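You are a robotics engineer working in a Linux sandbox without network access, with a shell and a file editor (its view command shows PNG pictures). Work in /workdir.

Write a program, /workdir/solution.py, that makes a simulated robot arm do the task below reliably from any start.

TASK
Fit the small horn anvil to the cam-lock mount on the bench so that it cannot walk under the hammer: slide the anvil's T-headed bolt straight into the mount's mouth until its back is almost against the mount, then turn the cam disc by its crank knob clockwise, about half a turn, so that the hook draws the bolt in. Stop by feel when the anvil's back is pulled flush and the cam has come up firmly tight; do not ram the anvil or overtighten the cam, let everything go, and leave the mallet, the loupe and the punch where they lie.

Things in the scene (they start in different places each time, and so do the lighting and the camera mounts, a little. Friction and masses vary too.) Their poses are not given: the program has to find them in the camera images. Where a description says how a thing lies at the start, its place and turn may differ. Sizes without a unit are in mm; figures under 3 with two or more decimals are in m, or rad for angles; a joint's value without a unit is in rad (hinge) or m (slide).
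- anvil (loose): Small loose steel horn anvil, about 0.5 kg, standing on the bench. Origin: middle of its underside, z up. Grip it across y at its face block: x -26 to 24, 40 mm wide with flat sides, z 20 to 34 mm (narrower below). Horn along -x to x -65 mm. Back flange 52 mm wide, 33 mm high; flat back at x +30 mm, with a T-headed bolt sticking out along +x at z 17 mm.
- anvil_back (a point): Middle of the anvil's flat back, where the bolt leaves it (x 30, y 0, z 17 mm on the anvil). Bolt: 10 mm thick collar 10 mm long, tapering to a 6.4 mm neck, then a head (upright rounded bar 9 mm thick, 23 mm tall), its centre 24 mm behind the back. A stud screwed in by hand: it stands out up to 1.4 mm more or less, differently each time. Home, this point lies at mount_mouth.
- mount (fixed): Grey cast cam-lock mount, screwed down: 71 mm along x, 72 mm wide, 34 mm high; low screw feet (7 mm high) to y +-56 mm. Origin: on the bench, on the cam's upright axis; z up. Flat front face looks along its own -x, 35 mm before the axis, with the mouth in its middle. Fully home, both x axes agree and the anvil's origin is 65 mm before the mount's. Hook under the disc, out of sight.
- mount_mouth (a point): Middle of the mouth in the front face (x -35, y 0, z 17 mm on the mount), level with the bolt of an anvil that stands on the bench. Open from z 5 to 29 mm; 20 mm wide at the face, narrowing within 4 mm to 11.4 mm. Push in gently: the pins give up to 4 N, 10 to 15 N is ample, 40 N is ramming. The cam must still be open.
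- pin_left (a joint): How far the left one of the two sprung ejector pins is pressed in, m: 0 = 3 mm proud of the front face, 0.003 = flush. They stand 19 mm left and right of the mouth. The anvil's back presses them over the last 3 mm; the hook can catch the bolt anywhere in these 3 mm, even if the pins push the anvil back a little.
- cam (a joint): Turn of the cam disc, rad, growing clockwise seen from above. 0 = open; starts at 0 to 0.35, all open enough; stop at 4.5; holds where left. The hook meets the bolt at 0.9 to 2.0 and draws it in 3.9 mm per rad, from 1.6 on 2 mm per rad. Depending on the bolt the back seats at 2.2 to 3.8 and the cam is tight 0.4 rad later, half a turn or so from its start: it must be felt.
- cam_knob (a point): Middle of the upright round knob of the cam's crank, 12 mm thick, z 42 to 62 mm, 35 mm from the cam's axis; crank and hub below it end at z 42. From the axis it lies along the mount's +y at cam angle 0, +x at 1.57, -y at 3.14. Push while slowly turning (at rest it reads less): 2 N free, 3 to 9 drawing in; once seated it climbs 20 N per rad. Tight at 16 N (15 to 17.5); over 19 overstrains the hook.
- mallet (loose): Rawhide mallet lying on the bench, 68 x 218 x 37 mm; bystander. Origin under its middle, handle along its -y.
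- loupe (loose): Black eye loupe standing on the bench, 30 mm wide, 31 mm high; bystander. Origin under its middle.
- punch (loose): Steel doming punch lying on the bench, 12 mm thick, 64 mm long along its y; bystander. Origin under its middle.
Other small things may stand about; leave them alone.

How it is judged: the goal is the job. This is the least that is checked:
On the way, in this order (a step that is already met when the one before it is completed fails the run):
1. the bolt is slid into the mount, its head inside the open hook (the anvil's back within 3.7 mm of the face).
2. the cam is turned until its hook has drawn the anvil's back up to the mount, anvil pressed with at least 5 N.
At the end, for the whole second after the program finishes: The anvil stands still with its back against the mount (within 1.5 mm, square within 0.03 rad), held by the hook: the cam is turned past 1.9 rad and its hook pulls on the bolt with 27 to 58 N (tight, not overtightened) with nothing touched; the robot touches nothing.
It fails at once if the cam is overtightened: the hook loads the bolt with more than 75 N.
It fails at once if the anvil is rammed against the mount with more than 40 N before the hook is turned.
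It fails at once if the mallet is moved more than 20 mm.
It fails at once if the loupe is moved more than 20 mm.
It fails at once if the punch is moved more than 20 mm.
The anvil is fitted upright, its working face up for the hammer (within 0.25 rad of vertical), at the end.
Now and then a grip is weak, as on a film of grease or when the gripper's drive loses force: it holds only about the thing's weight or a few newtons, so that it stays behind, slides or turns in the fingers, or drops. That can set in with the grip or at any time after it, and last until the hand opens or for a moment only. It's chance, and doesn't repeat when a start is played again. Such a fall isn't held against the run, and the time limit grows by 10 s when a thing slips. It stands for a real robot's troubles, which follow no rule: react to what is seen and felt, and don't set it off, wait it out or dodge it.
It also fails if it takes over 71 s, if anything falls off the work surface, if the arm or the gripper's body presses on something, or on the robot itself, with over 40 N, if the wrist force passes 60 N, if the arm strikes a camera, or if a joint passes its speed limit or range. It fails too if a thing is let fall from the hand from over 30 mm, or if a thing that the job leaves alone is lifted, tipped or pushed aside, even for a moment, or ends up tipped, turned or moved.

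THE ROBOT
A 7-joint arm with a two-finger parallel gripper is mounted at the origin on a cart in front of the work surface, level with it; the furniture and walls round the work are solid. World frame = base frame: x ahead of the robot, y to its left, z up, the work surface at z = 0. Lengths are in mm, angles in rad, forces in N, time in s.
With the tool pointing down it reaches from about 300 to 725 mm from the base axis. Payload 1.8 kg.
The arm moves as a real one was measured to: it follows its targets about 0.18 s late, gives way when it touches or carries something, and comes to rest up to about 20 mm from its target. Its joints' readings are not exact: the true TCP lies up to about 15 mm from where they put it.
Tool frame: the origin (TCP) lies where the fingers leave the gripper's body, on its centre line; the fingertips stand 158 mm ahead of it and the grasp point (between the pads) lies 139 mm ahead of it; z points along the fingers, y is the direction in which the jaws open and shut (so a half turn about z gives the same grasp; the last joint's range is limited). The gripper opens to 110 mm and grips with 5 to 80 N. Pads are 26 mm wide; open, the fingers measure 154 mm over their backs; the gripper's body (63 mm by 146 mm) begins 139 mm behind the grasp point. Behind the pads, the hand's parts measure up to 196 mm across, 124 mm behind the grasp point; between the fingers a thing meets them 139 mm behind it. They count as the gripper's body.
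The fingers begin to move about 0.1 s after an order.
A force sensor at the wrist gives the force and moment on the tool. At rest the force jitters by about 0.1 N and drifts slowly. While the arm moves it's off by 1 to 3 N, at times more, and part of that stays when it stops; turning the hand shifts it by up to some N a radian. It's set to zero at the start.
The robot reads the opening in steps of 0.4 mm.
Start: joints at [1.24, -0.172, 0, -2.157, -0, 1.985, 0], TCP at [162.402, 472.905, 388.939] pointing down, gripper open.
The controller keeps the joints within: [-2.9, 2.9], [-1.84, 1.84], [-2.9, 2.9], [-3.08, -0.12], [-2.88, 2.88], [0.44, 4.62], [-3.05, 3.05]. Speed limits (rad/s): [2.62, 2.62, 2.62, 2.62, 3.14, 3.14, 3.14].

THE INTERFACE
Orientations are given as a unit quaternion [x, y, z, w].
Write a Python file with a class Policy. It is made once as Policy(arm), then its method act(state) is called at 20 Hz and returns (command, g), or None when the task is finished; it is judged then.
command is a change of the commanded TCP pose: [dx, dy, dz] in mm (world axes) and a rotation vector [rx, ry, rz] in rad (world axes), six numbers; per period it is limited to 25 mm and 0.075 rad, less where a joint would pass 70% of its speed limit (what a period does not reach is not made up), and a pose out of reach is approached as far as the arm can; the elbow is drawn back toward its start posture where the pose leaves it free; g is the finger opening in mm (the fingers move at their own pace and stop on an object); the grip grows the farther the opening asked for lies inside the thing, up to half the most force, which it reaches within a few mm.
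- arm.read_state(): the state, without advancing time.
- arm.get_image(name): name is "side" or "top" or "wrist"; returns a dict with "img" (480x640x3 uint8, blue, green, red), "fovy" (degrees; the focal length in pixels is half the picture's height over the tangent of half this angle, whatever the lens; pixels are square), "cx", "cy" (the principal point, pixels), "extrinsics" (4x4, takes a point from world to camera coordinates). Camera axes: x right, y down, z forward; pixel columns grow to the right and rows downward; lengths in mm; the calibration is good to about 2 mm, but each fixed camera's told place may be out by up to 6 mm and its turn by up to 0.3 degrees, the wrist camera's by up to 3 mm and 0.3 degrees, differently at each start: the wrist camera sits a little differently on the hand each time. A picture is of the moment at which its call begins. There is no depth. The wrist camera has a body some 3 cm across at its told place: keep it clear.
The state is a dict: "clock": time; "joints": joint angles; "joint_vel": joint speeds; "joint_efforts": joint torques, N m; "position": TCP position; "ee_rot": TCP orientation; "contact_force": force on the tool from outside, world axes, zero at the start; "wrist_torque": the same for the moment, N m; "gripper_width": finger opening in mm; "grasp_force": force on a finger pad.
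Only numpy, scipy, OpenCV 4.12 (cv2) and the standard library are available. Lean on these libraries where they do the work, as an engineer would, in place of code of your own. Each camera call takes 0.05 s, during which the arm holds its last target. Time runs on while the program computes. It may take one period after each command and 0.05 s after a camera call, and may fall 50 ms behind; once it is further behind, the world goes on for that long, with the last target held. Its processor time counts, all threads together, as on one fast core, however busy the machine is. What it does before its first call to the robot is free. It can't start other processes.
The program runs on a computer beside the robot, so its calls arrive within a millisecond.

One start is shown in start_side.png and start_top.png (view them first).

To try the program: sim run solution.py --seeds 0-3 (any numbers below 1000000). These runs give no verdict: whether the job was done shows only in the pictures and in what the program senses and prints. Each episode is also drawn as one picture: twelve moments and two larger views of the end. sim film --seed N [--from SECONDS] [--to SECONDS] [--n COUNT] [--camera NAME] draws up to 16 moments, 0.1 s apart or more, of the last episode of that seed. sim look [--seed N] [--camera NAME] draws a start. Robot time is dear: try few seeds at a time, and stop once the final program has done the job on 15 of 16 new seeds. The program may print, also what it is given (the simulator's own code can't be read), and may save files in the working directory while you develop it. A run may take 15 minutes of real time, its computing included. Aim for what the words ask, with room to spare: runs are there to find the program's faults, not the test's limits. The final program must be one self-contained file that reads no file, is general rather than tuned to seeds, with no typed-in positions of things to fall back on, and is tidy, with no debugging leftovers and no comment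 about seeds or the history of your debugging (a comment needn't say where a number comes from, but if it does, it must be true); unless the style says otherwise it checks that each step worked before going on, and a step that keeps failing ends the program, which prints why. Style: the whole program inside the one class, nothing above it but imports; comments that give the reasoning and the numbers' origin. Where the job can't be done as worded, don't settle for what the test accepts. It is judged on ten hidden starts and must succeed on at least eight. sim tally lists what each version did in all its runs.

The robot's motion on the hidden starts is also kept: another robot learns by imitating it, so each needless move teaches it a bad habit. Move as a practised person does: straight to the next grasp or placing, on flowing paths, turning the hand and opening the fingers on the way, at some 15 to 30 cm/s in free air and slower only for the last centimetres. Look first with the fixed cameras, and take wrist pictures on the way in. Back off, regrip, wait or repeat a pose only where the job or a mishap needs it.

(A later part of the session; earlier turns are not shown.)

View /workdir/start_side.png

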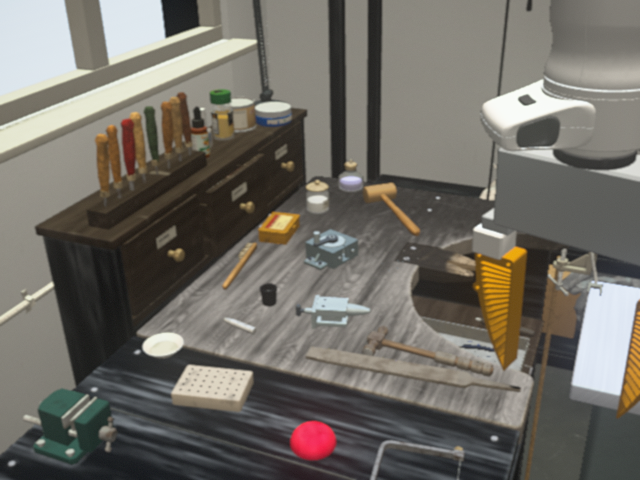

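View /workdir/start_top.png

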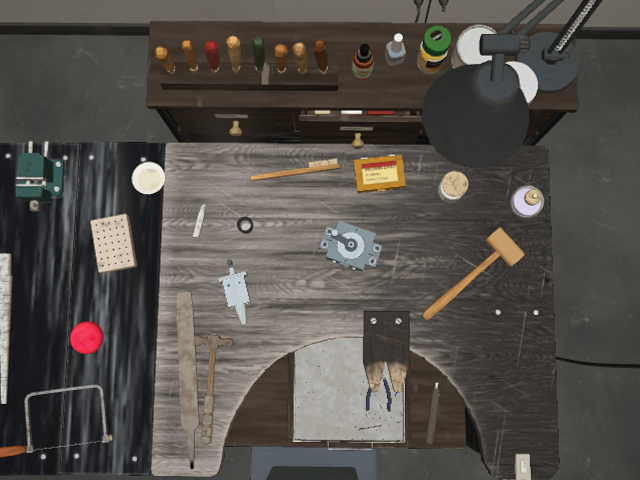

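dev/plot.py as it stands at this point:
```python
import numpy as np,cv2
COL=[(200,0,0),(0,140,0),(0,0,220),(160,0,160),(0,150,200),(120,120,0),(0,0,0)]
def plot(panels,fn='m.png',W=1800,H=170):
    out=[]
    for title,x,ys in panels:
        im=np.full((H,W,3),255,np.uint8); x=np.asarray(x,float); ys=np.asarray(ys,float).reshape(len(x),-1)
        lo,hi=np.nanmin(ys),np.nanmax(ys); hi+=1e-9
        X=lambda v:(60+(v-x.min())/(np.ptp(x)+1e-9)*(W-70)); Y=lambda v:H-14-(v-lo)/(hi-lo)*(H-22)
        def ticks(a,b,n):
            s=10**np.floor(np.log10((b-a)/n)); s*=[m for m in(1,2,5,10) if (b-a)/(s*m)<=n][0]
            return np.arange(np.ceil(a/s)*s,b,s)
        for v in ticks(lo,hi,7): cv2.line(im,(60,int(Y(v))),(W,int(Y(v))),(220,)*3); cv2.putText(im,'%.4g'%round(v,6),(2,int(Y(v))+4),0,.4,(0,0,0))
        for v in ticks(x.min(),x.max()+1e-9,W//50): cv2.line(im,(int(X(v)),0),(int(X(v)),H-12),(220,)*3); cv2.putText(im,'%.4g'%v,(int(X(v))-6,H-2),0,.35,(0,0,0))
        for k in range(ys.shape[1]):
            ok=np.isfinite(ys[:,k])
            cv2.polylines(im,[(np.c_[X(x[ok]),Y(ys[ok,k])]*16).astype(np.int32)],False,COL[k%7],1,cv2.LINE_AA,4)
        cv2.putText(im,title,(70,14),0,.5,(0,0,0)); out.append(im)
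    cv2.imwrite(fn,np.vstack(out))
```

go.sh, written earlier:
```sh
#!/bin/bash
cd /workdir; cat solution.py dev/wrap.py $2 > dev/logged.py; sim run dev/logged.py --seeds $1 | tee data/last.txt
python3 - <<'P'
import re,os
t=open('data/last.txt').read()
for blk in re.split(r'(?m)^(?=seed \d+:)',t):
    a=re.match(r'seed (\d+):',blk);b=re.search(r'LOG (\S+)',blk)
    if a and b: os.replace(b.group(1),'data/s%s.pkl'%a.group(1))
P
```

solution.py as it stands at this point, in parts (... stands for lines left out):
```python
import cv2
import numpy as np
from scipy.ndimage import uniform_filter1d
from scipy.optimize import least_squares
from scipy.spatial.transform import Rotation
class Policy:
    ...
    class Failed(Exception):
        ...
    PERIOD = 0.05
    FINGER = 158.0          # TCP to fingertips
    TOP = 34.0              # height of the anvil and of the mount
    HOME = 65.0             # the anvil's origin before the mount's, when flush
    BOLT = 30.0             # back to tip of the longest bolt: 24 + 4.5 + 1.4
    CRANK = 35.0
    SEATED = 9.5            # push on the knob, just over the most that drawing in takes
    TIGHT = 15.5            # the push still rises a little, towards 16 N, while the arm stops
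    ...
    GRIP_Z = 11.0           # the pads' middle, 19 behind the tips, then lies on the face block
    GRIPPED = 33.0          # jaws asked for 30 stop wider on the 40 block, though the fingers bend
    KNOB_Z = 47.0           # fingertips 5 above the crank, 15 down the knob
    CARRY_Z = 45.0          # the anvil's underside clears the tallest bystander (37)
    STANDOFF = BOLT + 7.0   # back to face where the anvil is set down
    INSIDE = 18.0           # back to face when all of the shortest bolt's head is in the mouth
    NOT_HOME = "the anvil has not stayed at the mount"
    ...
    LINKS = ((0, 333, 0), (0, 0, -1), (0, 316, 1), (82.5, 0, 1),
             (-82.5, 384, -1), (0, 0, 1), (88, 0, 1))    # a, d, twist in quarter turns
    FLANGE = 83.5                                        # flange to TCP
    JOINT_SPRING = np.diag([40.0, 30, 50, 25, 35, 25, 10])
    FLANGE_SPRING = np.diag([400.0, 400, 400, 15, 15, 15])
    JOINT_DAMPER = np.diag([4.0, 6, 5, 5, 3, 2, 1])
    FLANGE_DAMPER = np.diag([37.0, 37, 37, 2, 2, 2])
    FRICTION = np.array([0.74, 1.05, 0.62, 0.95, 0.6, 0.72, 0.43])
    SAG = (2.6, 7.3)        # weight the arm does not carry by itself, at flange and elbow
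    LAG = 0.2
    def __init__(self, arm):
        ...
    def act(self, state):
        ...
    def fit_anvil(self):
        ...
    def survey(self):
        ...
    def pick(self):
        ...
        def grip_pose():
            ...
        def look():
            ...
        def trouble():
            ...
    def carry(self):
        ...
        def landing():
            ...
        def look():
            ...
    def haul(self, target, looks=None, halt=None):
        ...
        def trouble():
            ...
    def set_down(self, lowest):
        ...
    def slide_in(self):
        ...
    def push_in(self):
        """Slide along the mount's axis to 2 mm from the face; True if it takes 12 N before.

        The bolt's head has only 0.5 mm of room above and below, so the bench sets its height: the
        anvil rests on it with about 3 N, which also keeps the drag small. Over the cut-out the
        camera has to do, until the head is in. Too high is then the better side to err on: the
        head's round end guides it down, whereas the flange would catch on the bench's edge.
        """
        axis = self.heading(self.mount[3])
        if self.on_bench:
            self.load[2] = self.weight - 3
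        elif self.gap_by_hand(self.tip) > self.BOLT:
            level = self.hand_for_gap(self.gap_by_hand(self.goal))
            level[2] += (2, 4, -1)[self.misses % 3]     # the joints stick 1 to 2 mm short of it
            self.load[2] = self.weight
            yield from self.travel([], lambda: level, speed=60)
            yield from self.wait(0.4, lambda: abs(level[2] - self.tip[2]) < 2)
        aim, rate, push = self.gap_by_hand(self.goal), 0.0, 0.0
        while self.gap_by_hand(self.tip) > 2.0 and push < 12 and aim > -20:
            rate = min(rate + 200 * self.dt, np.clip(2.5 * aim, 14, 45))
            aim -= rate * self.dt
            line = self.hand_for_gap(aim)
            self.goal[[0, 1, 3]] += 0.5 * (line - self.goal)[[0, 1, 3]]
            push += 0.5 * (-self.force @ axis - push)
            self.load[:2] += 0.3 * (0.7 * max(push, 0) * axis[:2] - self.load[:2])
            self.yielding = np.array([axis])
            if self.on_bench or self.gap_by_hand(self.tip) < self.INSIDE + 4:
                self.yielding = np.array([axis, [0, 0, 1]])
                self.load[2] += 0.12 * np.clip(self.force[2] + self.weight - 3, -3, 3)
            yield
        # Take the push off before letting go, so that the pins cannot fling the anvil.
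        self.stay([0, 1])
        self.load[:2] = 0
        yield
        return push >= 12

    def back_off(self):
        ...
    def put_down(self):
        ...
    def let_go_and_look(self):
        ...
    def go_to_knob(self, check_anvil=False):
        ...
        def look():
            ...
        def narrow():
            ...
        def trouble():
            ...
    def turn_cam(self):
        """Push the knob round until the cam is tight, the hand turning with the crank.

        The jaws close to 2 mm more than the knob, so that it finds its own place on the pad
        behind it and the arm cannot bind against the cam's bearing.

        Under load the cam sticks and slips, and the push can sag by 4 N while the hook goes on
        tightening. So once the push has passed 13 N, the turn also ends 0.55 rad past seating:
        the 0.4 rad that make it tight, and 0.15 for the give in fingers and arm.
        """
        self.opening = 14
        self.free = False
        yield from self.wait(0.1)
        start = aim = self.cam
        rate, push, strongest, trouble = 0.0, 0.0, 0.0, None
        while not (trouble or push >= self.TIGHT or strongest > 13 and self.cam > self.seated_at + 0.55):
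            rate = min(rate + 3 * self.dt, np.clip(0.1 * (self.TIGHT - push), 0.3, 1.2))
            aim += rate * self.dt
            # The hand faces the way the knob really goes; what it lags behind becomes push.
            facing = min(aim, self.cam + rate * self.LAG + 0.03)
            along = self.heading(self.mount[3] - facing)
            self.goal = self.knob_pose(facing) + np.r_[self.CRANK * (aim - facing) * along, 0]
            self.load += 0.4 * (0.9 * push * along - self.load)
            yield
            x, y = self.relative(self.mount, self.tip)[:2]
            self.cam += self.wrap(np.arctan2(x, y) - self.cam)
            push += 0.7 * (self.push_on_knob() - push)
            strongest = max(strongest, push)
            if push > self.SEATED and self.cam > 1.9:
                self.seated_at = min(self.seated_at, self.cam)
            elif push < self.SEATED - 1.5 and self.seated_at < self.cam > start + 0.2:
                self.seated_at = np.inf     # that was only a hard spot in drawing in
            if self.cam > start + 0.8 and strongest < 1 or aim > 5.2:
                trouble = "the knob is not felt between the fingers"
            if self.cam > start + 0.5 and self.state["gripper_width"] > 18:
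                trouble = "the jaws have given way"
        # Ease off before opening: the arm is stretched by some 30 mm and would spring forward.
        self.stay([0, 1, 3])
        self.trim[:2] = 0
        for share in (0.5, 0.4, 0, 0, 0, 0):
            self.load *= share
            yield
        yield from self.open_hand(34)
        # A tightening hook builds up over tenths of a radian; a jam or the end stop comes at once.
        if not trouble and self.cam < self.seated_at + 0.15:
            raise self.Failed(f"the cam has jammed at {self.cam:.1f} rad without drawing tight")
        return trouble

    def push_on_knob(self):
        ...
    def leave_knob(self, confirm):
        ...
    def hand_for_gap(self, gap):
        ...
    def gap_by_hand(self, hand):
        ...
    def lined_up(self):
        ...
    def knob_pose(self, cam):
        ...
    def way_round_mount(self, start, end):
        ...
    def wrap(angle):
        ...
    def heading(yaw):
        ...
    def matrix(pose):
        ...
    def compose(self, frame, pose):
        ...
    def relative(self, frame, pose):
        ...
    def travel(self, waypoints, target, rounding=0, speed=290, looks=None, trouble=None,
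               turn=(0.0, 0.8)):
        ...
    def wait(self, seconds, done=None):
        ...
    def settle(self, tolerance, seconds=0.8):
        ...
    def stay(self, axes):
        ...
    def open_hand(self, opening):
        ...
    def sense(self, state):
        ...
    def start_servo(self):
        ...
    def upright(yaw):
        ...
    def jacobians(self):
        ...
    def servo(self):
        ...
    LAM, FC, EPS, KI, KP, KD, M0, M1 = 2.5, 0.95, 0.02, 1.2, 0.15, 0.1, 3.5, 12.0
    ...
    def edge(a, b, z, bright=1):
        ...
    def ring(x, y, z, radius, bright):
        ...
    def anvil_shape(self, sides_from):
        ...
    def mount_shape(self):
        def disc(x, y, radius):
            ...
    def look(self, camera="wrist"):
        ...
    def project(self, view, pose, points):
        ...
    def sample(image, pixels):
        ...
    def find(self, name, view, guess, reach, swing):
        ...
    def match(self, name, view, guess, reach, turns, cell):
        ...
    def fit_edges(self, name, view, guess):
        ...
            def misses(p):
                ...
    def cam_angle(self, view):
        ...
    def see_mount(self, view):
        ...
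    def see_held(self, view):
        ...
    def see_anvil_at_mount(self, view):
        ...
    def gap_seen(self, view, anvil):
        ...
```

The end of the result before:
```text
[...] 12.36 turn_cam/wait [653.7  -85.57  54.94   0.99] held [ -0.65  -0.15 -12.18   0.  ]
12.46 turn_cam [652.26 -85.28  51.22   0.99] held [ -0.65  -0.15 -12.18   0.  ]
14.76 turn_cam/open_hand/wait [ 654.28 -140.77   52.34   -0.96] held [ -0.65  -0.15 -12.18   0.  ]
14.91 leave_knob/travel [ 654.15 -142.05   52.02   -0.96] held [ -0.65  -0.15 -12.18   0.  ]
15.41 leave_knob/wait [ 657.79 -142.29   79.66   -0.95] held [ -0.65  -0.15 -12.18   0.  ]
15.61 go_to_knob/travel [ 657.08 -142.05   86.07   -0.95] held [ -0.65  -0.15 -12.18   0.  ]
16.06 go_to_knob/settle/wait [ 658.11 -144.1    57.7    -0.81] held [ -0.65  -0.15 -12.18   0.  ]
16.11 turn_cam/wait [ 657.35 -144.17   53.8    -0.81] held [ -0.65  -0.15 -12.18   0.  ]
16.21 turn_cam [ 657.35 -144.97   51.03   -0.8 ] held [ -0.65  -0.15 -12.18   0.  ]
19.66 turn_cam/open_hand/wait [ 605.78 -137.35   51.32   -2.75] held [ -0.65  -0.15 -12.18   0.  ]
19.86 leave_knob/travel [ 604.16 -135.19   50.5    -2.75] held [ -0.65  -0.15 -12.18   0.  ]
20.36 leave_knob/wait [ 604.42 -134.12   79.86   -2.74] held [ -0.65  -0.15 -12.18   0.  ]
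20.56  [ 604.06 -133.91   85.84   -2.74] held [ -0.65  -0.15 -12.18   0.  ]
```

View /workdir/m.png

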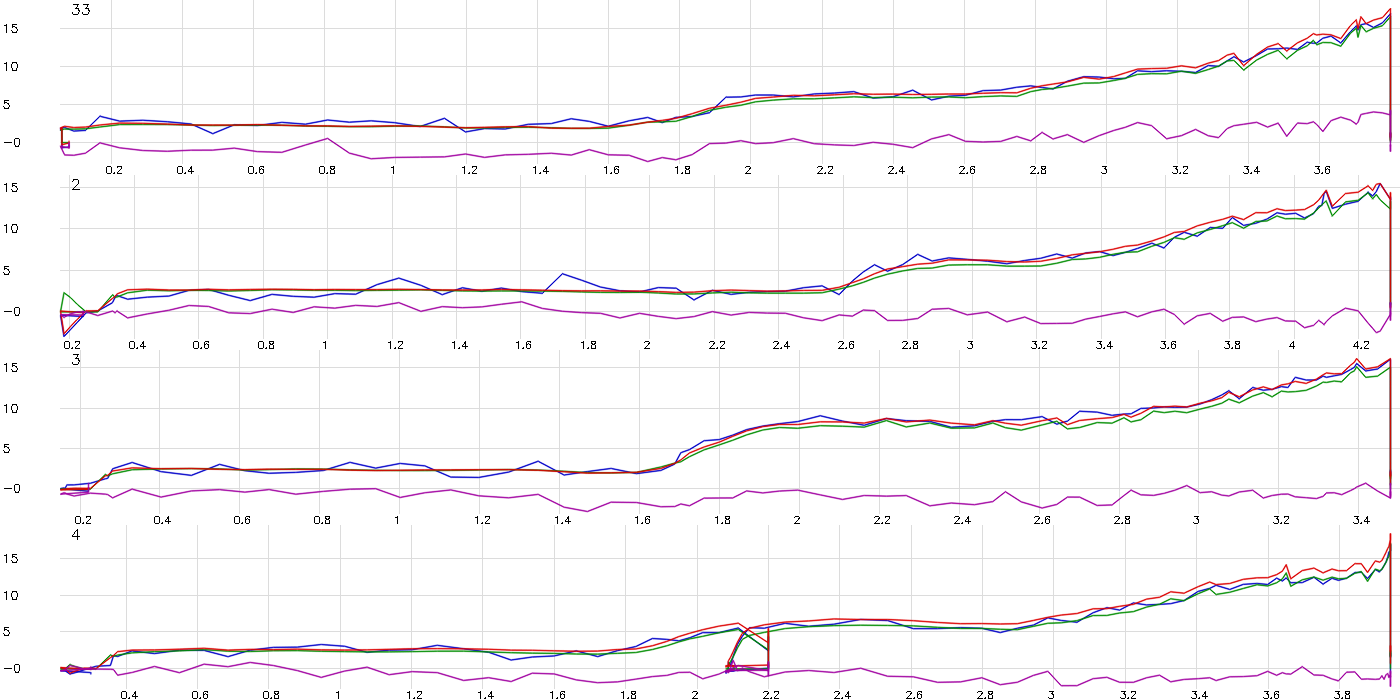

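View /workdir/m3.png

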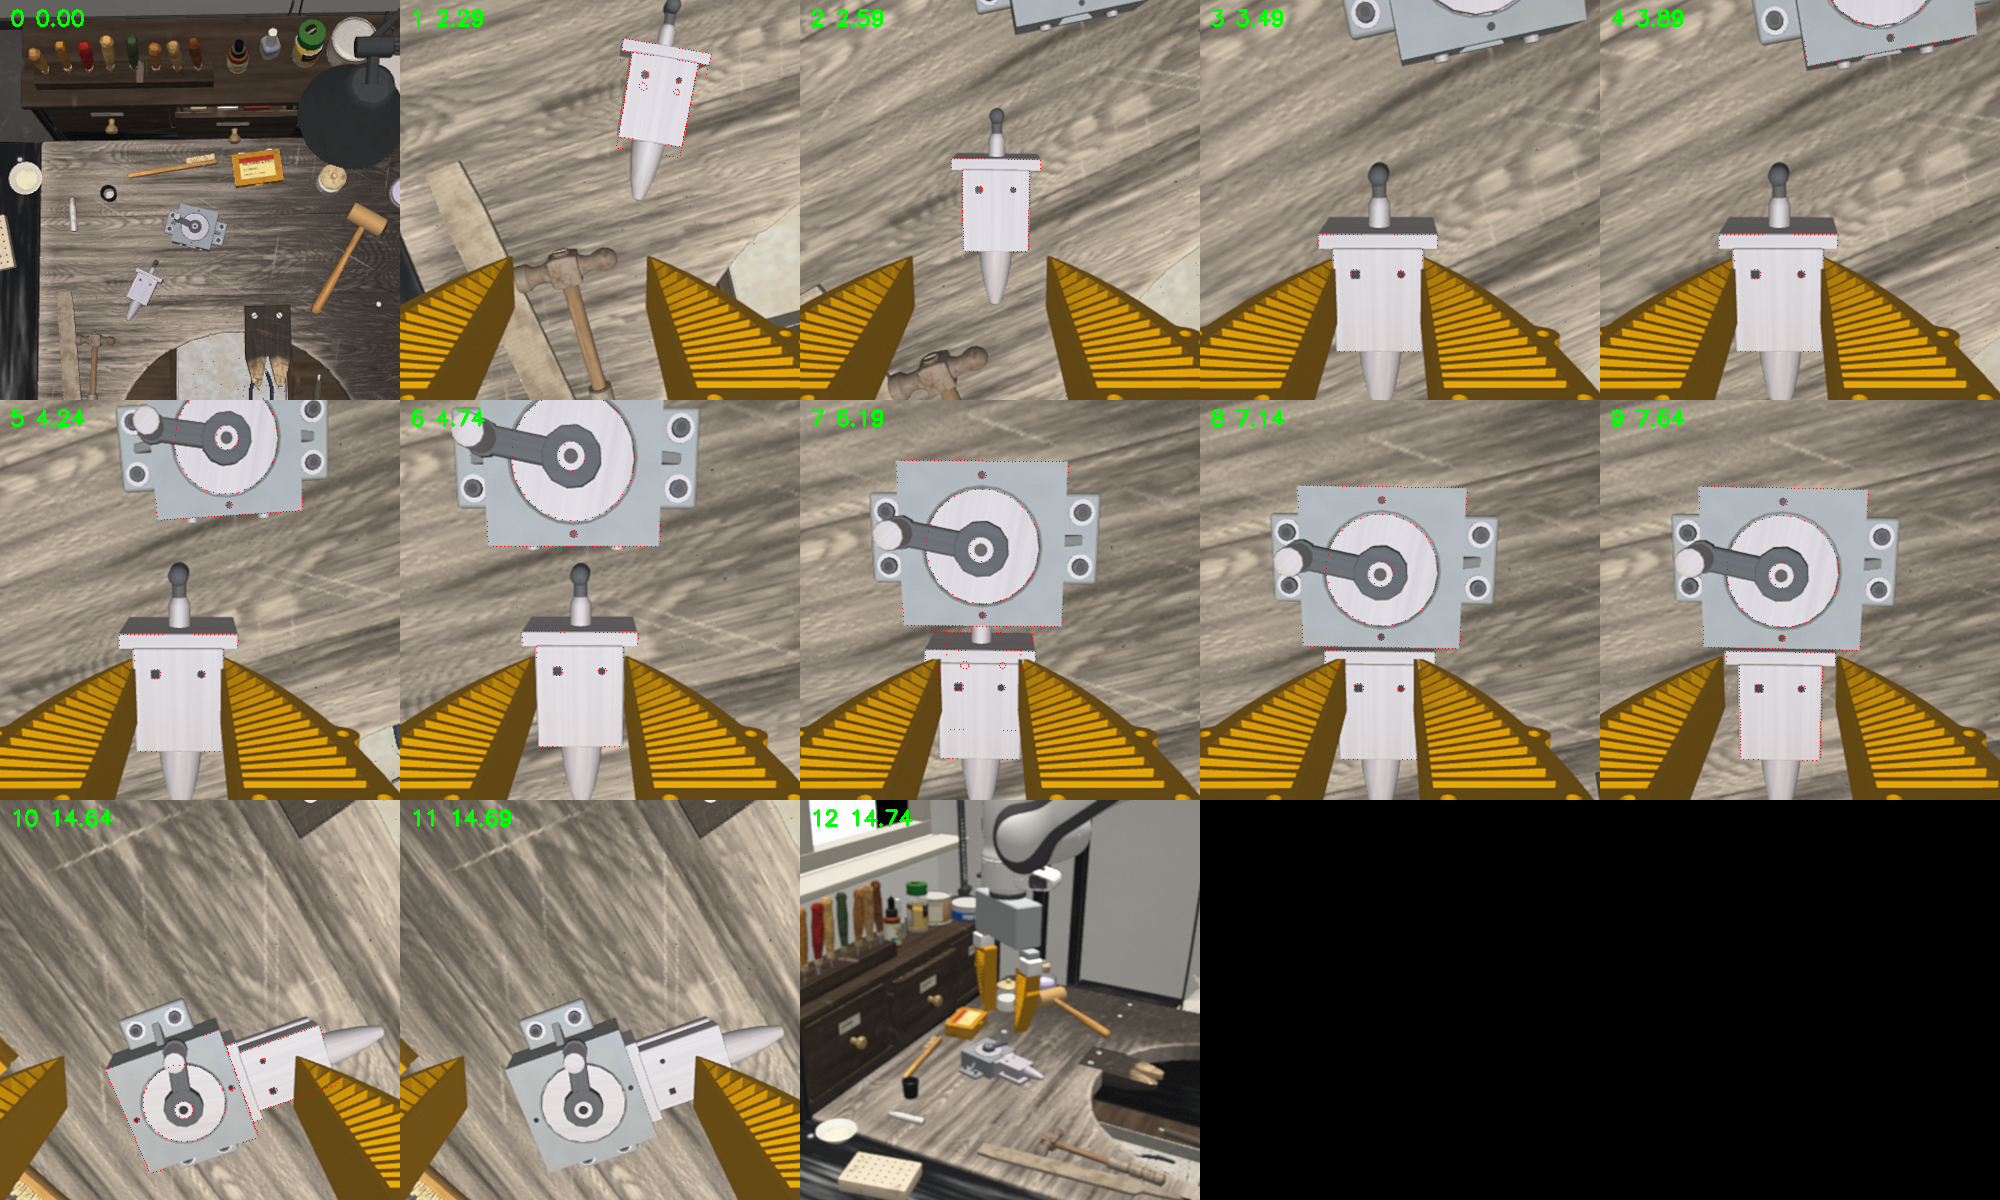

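```bash
cd /workdir && cat dev/inj_pull.py dev/cam.py; python3 dev/cam.py 0 1 5 6 16 17 31
```

View /workdir/m.png

```text
P1=Policy
class Policy(P1):
    STOPGAP=1.5
    def fit_anvil(s):
        s.survey();yield
        for step in (s.pick,s.carry,s.slide_in): print((yield from step()))
        for tight,top in ((11.5,42),):
            yield from s.go_to_knob(True)
            s.TIGHT=tight
            print((yield from s.turn_cam()));yield from s.leave_knob(True)
            s.GRIP_Z=9
            print((yield from s.pick()))
            ax=s.heading(s.mount[3]);s.yielding=np.array([[0,0,1.],ax]);s.load[2]=s.weight
            for f in [0,5,10]+list(range(12,top+1,2))+list(range(top-3,5,-3))+[0]:
                s.load[:2]=-f*ax[:2]
                for i in range(4):
                    s.load[2]+=.12*np.clip(s.force[2]+s.weight-.5,-3,3);yield
                v=s.look();s.see_mount(v,0);s.see_held(v);a=s.compose(v['hand'],s.held)
                print('PULL %.1f %.1f gap %.3f pitch %.4f'%(s.force@ax,s.force[2],Base.gap_seen(s,v,a),s.turned[:,2]@ax))
            yield from s.wait(.3)
            yield from s.open_hand(54)
        yield from s.go_to_knob(True)
        s.TIGHT=16
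        print((yield from s.turn_cam()));yield from s.leave_knob(True)
import sys,pickle;sys.path[:0]=['.','dev']
import numpy as np
from plot import plot
np.set_printoptions(precision=2,suppress=True,linewidth=200)
P=[]
for s in sys.argv[1:]:
    L,I,E=pickle.load(open('data/s%s.pkl'%s,'rb'));L=[l for l in L if 'turn_cam' in l['phase']]
    r=[]
    for l in L:
        a=l['mount'][3]-l['cam'];t=np.array([np.cos(a),np.sin(a),0]);n=np.array([-t[1],t[0],0])
        r.append([l['clock'],l['cam'],-l['force']@t,2*l['grasp_force'],l['wrist_torque']@n/.325,l['force']@n,l['force'][2],l['gripper_width'],np.linalg.norm(l['load'])])
    r=np.array(r)
    if len(sys.argv)==2: print(r)
    P.append((s,r[:,1],r[:,2:6]))
plot(P,W=1400,H=max(170,700//len(P)))
```

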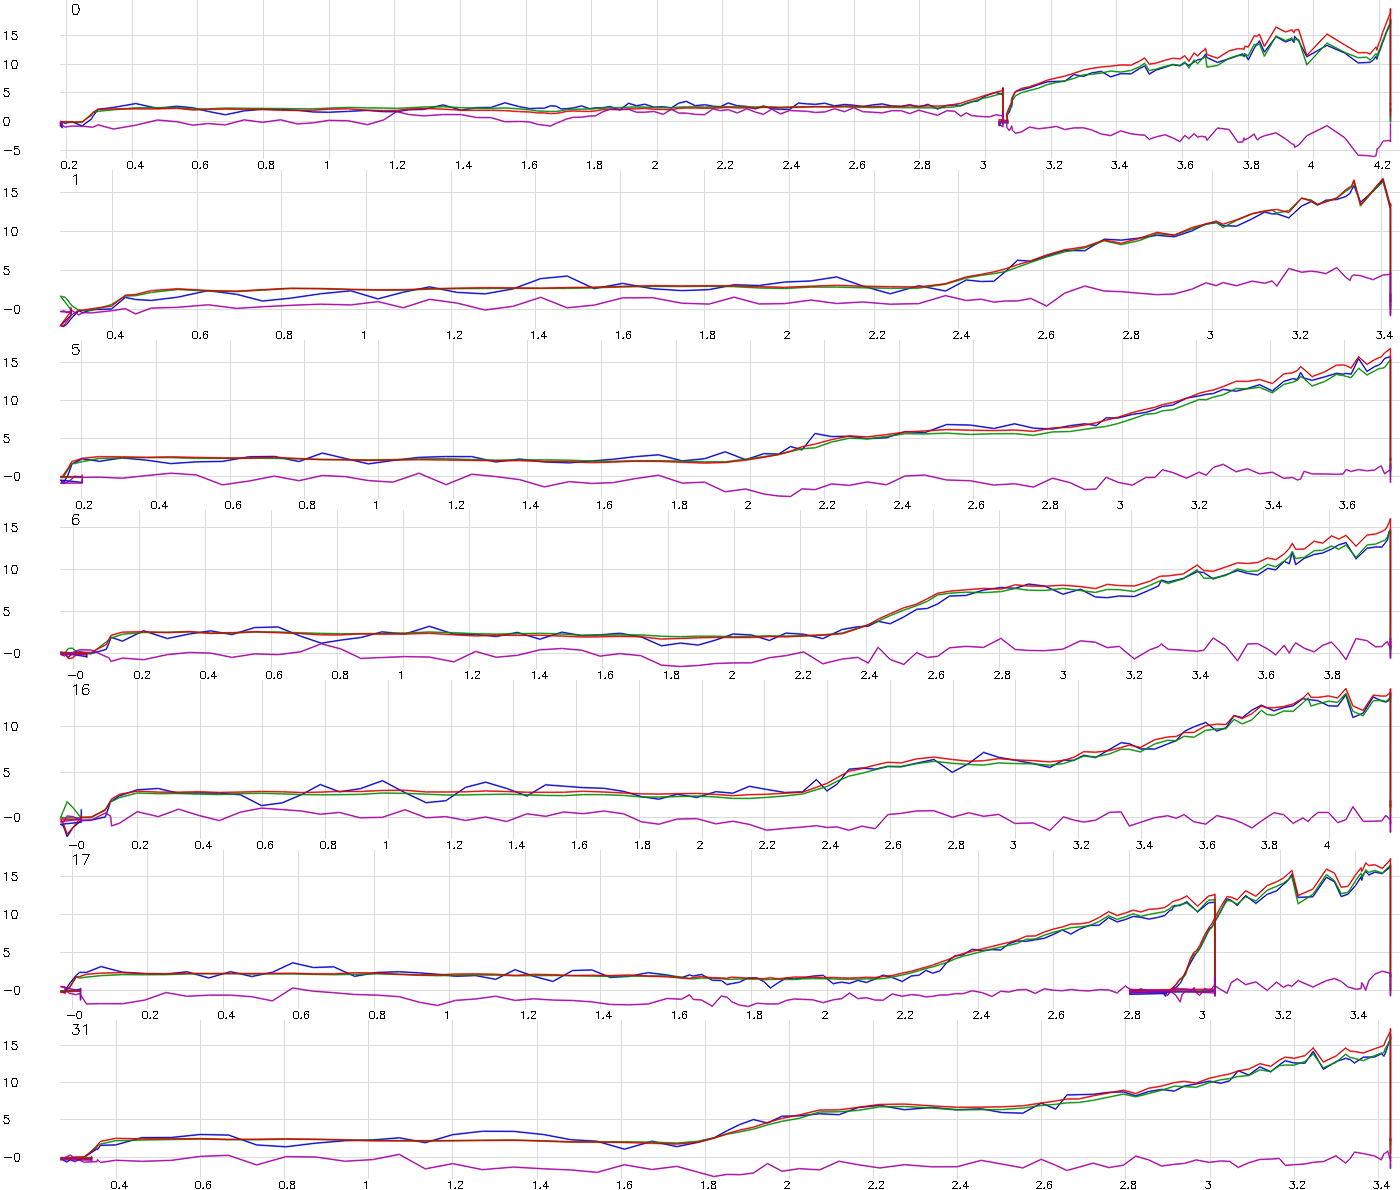

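```bash
cd /workdir && python3 - <<'P'
s=open('solution.py').read()
a='''                self.load[2] += 0.12 * np.clip(self.force[2] + self.weight - 3, -3, 3)
'''
assert a in s
s=s.replace(a,a+'''                self.load[2] = min(self.load[2], self.weight - 1)   # or a weak grip would creep up
''')
open('solution.py','w').write(s)
P
cat > dev/inj_pull.py <<'P'
P1=Policy
class Policy(P1):
    def fit_anvil(s):
        yield from P1.fit_anvil(s)
        s.GRIP_Z=6;s.first_grip=s.tip.copy()
        up=np.r_[s.anvil[:2],s.anvil[2]+85,s.anvil[3]];s.opening=64
        yield from s.travel([],lambda:up)
        print((yield from s.pick()))
        ax=s.heading(s.mount[3]);s.yielding=np.array([[0,0,1.],ax]);s.load[2]=s.weight
        for f in [0,10,18]+list(range(22,57,2))+list(range(50,5,-6))+[0]:
            s.load[:2]=-f*ax[:2]
            for i in range(4):
                s.load[2]+=.12*np.clip(s.force[2]+s.weight-.5,-3,3);yield
            v=s.look();s.see_mount(v);s.see_held(v);a=s.compose(v['hand'],s.held)
            print('PULL %.1f %.1f gap %.3f pitch %.4f held %.1f'%(s.force@ax,s.force[2],Base.gap_seen(s,v,a),s.turned[:,2]@ax,s.held[0]))
        yield from s.wait(.3)
        yield from s.open_hand(54)
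P
cp data/s27.pkl data/s27a.pkl; dev/go.sh 2,27 dev/inj_pull.py
```

```text
seed 2: ran (27.96 s, 0.36 s of it while the program computed)
  peaks (forces smoothed over 0.04 s; joint_speed as a share of its limit): {'wrist_N': 50.11, 'joint_speed': 0.45}
  printed:
    7.21 gap 1.92  yaw 0.002 cam 0.16
    7.71 gap 1.84  yaw 0.002 cam 0.24
    15.11 gap 0.05  yaw -0.004 cam 4.24
    None
    PULL -1.2 -2.5 gap -0.007 pitch -0.0008 held -0.2
    PULL 6.7 -2.8 gap 0.049 pitch -0.0023 held -0.1
    PULL 14.5 -3.2 gap 0.004 pitch -0.0037 held 0.1
    PULL 19.5 -4.0 gap -0.024 pitch -0.0042 held 0.2
    PULL 20.8 -3.6 gap -0.013 pitch -0.0044 held 0.2
    PULL 22.8 -3.9 gap 0.019 pitch -0.0047 held 0.1
    PULL 25.3 -4.3 gap 0.102 pitch -0.0049 held 0.1
    PULL 27.4 -4.4 gap 0.072 pitch -0.0051 held 0.2
    PULL 29.5 -4.2 gap 0.109 pitch -0.0053 held 0.2
    PULL 31.6 -4.1 gap 0.085 pitch -0.0056 held 0.3
    PULL 33.8 -4.2 gap 0.040 pitch -0.0058 held 0.4
    PULL 36.0 -4.3 gap 0.061 pitch -0.0062 held 0.5
    PULL 37.7 -3.9 gap 0.067 pitch -0.0063 held 0.5
    PULL 39.6 -3.7 gap 0.039 pitch -0.0060 held 0.6
    PULL 41.2 -3.3 gap 0.037 pitch -0.0057 held 0.7
    PULL 43.0 -3.4 gap 0.065 pitch -0.0054 held 0.7
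    PULL 44.6 -3.3 gap 0.050 pitch -0.0052 held 0.9
    PULL 46.4 -3.3 gap 0.072 pitch -0.0050 held 0.9
    PULL 48.1 -3.1 gap 0.092 pitch -0.0048 held 1.0
    PULL 49.0 -2.3 gap 0.037 pitch -0.0025 held 1.1
    PULL 48.7 -0.2 gap 0.105 pitch 0.0007 held 1.0
    PULL 46.8 -7.0 gap 0.112 pitch 0.0017 held 1.0
    PULL 43.5 -10.4 gap 0.091 pitch 0.0024 held 0.9
    PULL 38.0 -10.9 gap 0.027 pitch 0.0031 held 0.9
    PULL 32.4 -10.9 gap 0.026 pitch 0.0038 held 0.7
    PULL 26.8 -10.3 gap 0.051 pitch 0.0045 held 0.6
    PULL 20.9 -10.0 gap 0.051 pitch 0.0051 held 0.6
    PULL 14.7 -8.9 gap -0.036 pitch 0.0057 held 0.5
    PULL 8.6 -7.8 gap -0.045 pitch 0.0063 held 0.5
    PULL -0.1 -5.7 gap 0.005 pitch 0.0071 held 0.2
    seat 3.71 peak 14.2 LOG data/r_1799221062492.pkl t=26.5
seed 27: ran (30.18 s, 0.63 s of it while the program computed)
  peaks (forces smoothed over 0.04 s; joint_speed as a share of its limit): {'wrist_N': 15.67, 'joint_speed': 0.44}
  printed:
    Taking a new grip: the anvil has left the hand
    11.32 gap 1.58  yaw 0.007 cam 0.26
    11.82 gap 1.77  yaw 0.010 cam 0.32
    18.02 gap -0.09  yaw -0.004 cam 2.72
    None
    PULL -0.6 -0.8 gap -0.055 pitch -0.0002 held 0.7
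    PULL -0.2 0.4 gap -0.031 pitch -0.0234 held 5.9
    PULL -0.4 -0.5 gap -0.112 pitch -0.0469 held 21.9
    PULL -1.2 0.2 gap -0.192 pitch -0.0692 held 39.3
    PULL -0.3 0.3 gap -0.159 pitch -0.0810 held 51.0
    PULL -0.6 -0.2 gap -0.213 pitch -0.0893 held 57.1
    PULL -0.1 -0.3 gap -0.197 pitch -0.0970 held 62.6
    PULL -0.3 -0.4 gap -0.190 pitch -0.1044 held 68.0
    PULL -0.4 -0.0 gap -0.213 pitch -0.1117 held 73.3
    PULL -0.4 -0.5 gap -0.178 pitch -0.1190 held 78.7
    PULL 0.5 0.2 gap -0.078 pitch -0.1262 held 84.5
    PULL -0.2 0.1 gap -0.085 pitch -0.1333 held 90.3
    PULL 0.2 -0.1 gap 5.628 pitch -0.1407 held 90.3
    PULL -0.4 0.2 gap 11.459 pitch -0.1489 held 90.3
    PULL 0.5 -0.2 gap 17.565 pitch -0.1563 held 90.3
    PULL -0.2 -0.2 gap 23.613 pitch -0.1654 held 90.3
    PULL -0.2 0.0 gap 29.310 pitch -0.1767 held 90.3
    PULL -0.4 -0.0 gap 35.605 pitch -0.1887 held 90.3
    PULL -0.1 0.3 gap 41.875 pitch -0.2014 held 90.3
    PULL -0.5 -0.2 gap 48.018 pitch -0.2147 held 90.3
    PULL -0.3 -0.3 gap 54.316 pitch -0.2282 held 90.3
    PULL -0.4 -0.3 gap 52.337 pitch -0.2167 held 90.3
    PULL 0.4 0.6 gap 35.589 pitch -0.1843 held 90.3
    PULL 0.5 0.1 gap 12.059 pitch -0.1370 held 90.3
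    PULL 1.3 0.6 gap -12.215 pitch -0.0847 held 90.3
    PULL 1.3 0.6 gap -37.164 pitch -0.0341 held 90.3
    PULL 0.7 0.8 gap -63.245 pitch 0.0168 held 90.3
    PULL 1.2 0.6 gap -85.814 pitch 0.0453 held 90.3
    PULL 0.8 0.4 gap -113.444 pitch 0.0802 held 90.3
    PULL 1.0 0.5 gap -144.329 pitch 0.1304 held 90.3
    seat 2.49 peak 16.0 LOG data/r_1799221101911.pkl t=28.8
seed 2 drawn, picture: /workdir/pics/film_27_2.png
seed 27 drawn, picture: /workdir/pics/film_27_27.png
2 run
```

```bash
cd /workdir && cat > dev/speed.py <<'P'
import sys,pickle;sys.path[:0]=['.','dev']
import numpy as np
from plot import plot
np.set_printoptions(precision=2,suppress=True,linewidth=200)
P=[]
for s in sys.argv[1:]:
    L,I,E=pickle.load(open('data/s%s.pkl'%s,'rb'));L=[l for l in L if 'turn_cam' in l['phase']]
    t=np.array([l['clock'] for l in L]);g=np.array([2*l['grasp_force'] for l in L])
    c=[]
    for l in L:
        d=l['tip'][:2]-l['mount'][:2];a=l['mount'][3];c.append(np.arctan2(d@[np.cos(a),np.sin(a)],d@[-np.sin(a),np.cos(a)]))
    c=np.unwrap(c);w=np.gradient(c,t);k=t>t[-1]-3.2
    P.append((s+' push, 10x speed, 10x angle',t[k],np.c_[g,10*w,10*(c-c[-1])+17][k]))
plot(P,W=1400,H=max(250,700//len(P)))
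P
python3 dev/speed.py 2 33 4 3 22
```

View /workdir/m.png

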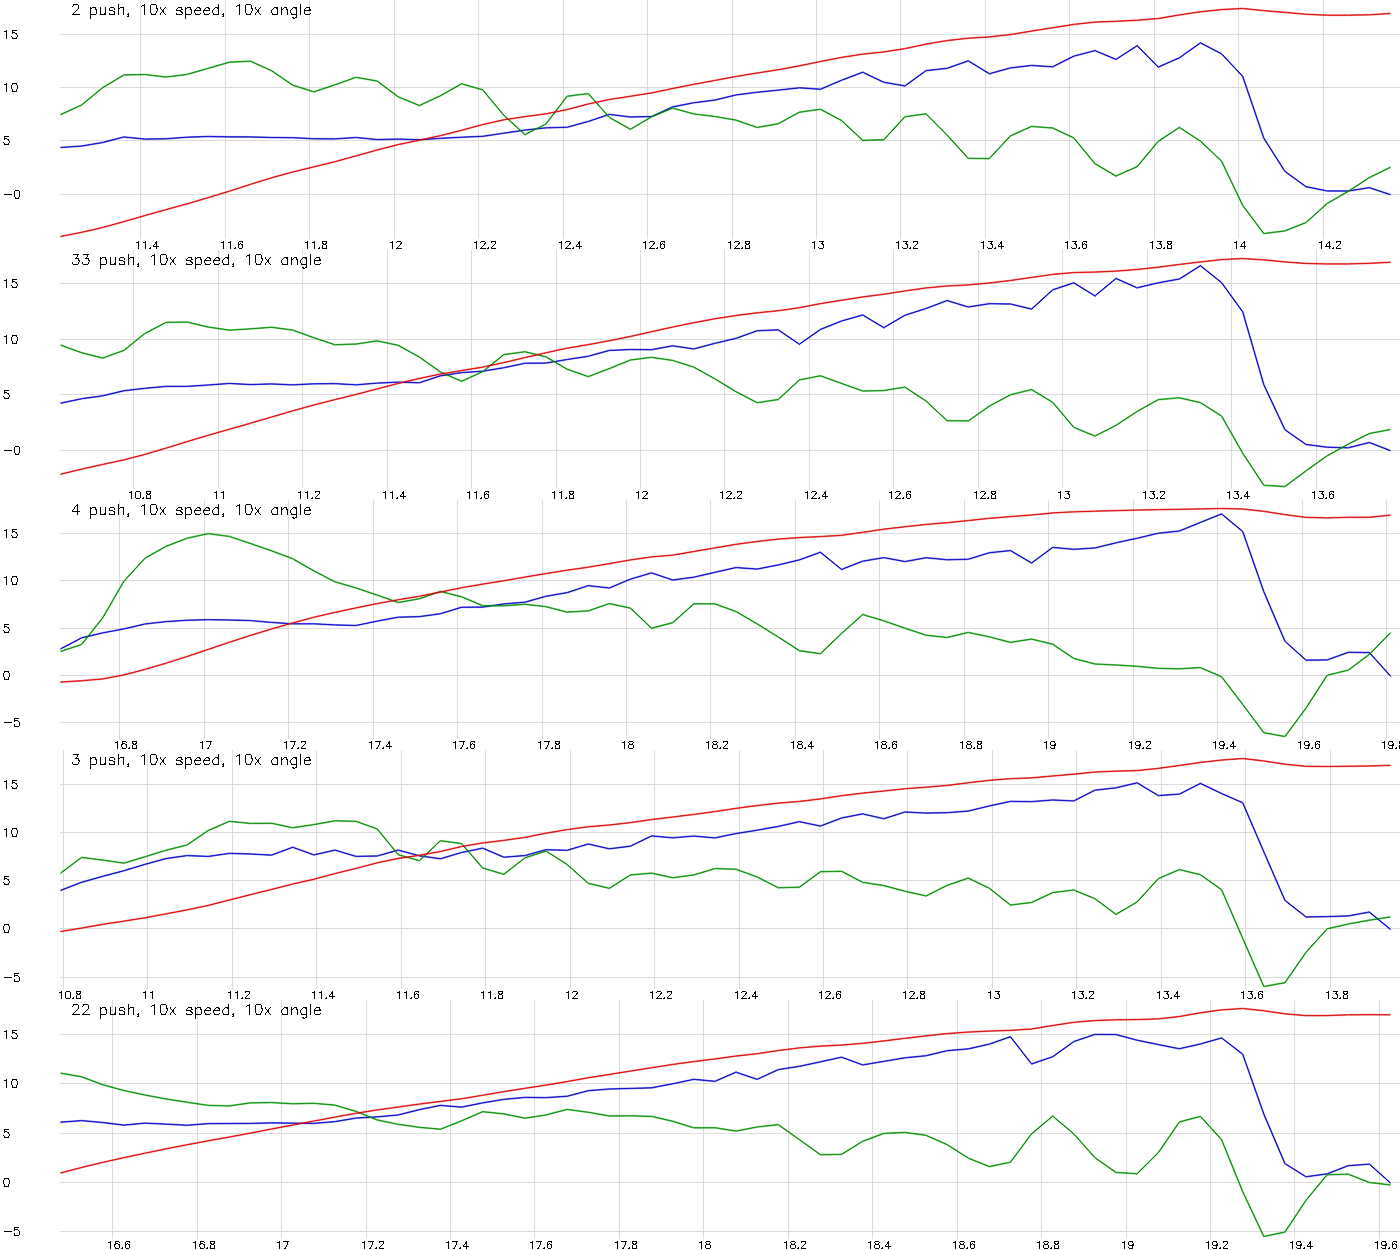

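```bash
cd /workdir && cp data/s2.pkl data/s2fast.pkl && cp solution.py dev/keep.py && sed -i 's/np.clip(0.1 \* (self.TIGHT - push), 0.3, 1.2))/1.2 if strongest < 4 else 0.8 if strongest < 6.5 else 0.12)/' solution.py && dev/go.sh 2 dev/inj_pull.py; cp dev/keep.py solution.py; cp data/s2.pkl data/s2slow.pkl; python3 dev/cam.py 2fast 2slow
```

View /workdir/m.png

```text
seed 2: ran (32.13 s, 0.28 s of it while the program computed)
  peaks (forces smoothed over 0.04 s; joint_speed as a share of its limit): {'wrist_N': 49.93, 'joint_speed': 0.46}
  printed:
    7.13 gap 1.18  yaw 0.002 cam 0.16
    7.63 gap 0.88  yaw 0.002 cam 0.26
    19.38 gap 0.05  yaw -0.002 cam 4.28
    None
    PULL -0.6 -2.8 gap 0.014 pitch -0.0009 held -0.3
    PULL 6.6 -2.2 gap -0.022 pitch -0.0024 held -0.1
    PULL 14.6 -3.1 gap 0.012 pitch -0.0038 held -0.2
    PULL 19.6 -4.0 gap 0.009 pitch -0.0043 held -0.1
    PULL 20.9 -3.8 gap 0.012 pitch -0.0045 held -0.1
    PULL 23.5 -4.1 gap 0.059 pitch -0.0048 held -0.1
    PULL 25.4 -4.0 gap 0.089 pitch -0.0050 held -0.1
    PULL 27.7 -4.3 gap 0.092 pitch -0.0052 held -0.1
    PULL 29.7 -4.2 gap 0.046 pitch -0.0055 held 0.0
    PULL 32.1 -4.2 gap 0.067 pitch -0.0057 held 0.0
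    PULL 33.8 -4.0 gap 0.020 pitch -0.0060 held 0.1
    PULL 36.1 -4.1 gap 0.005 pitch -0.0062 held 0.2
    PULL 37.8 -3.9 gap 0.008 pitch -0.0063 held 0.5
    PULL 39.7 -3.6 gap 0.032 pitch -0.0058 held 0.5
    PULL 41.4 -3.4 gap 0.066 pitch -0.0056 held 0.4
    PULL 43.1 -3.4 gap 0.078 pitch -0.0053 held 0.5
    PULL 44.6 -3.4 gap 0.127 pitch -0.0049 held 0.7
    PULL 46.4 -3.2 gap 0.109 pitch -0.0050 held 0.7
    PULL 48.1 -3.3 gap 0.111 pitch -0.0047 held 0.7
    PULL 49.1 -2.3 gap 0.013 pitch -0.0024 held 0.8
    PULL 48.8 -0.2 gap 0.106 pitch 0.0013 held 0.7
    PULL 46.9 -6.6 gap 0.103 pitch 0.0022 held 0.7
    PULL 43.2 -10.2 gap 0.119 pitch 0.0029 held 0.5
    PULL 38.0 -10.6 gap 0.096 pitch 0.0036 held 0.5
    PULL 32.2 -10.4 gap 0.031 pitch 0.0043 held 0.4
    PULL 26.6 -10.3 gap 0.042 pitch 0.0049 held 0.3
    PULL 20.5 -9.5 gap 0.073 pitch 0.0055 held 0.3
    PULL 14.5 -8.8 gap 0.034 pitch 0.0061 held 0.2
    PULL 8.2 -7.6 gap 0.016 pitch 0.0067 held 0.1
    PULL -0.7 -5.5 gap 0.070 pitch 0.0075 held -0.2
    seat 3.73 peak 15.4 LOG data/r_1799221222701.pkl t=30.7
seed 2 drawn, picture: /workdir/pics/film_28_2.png
1 run
```

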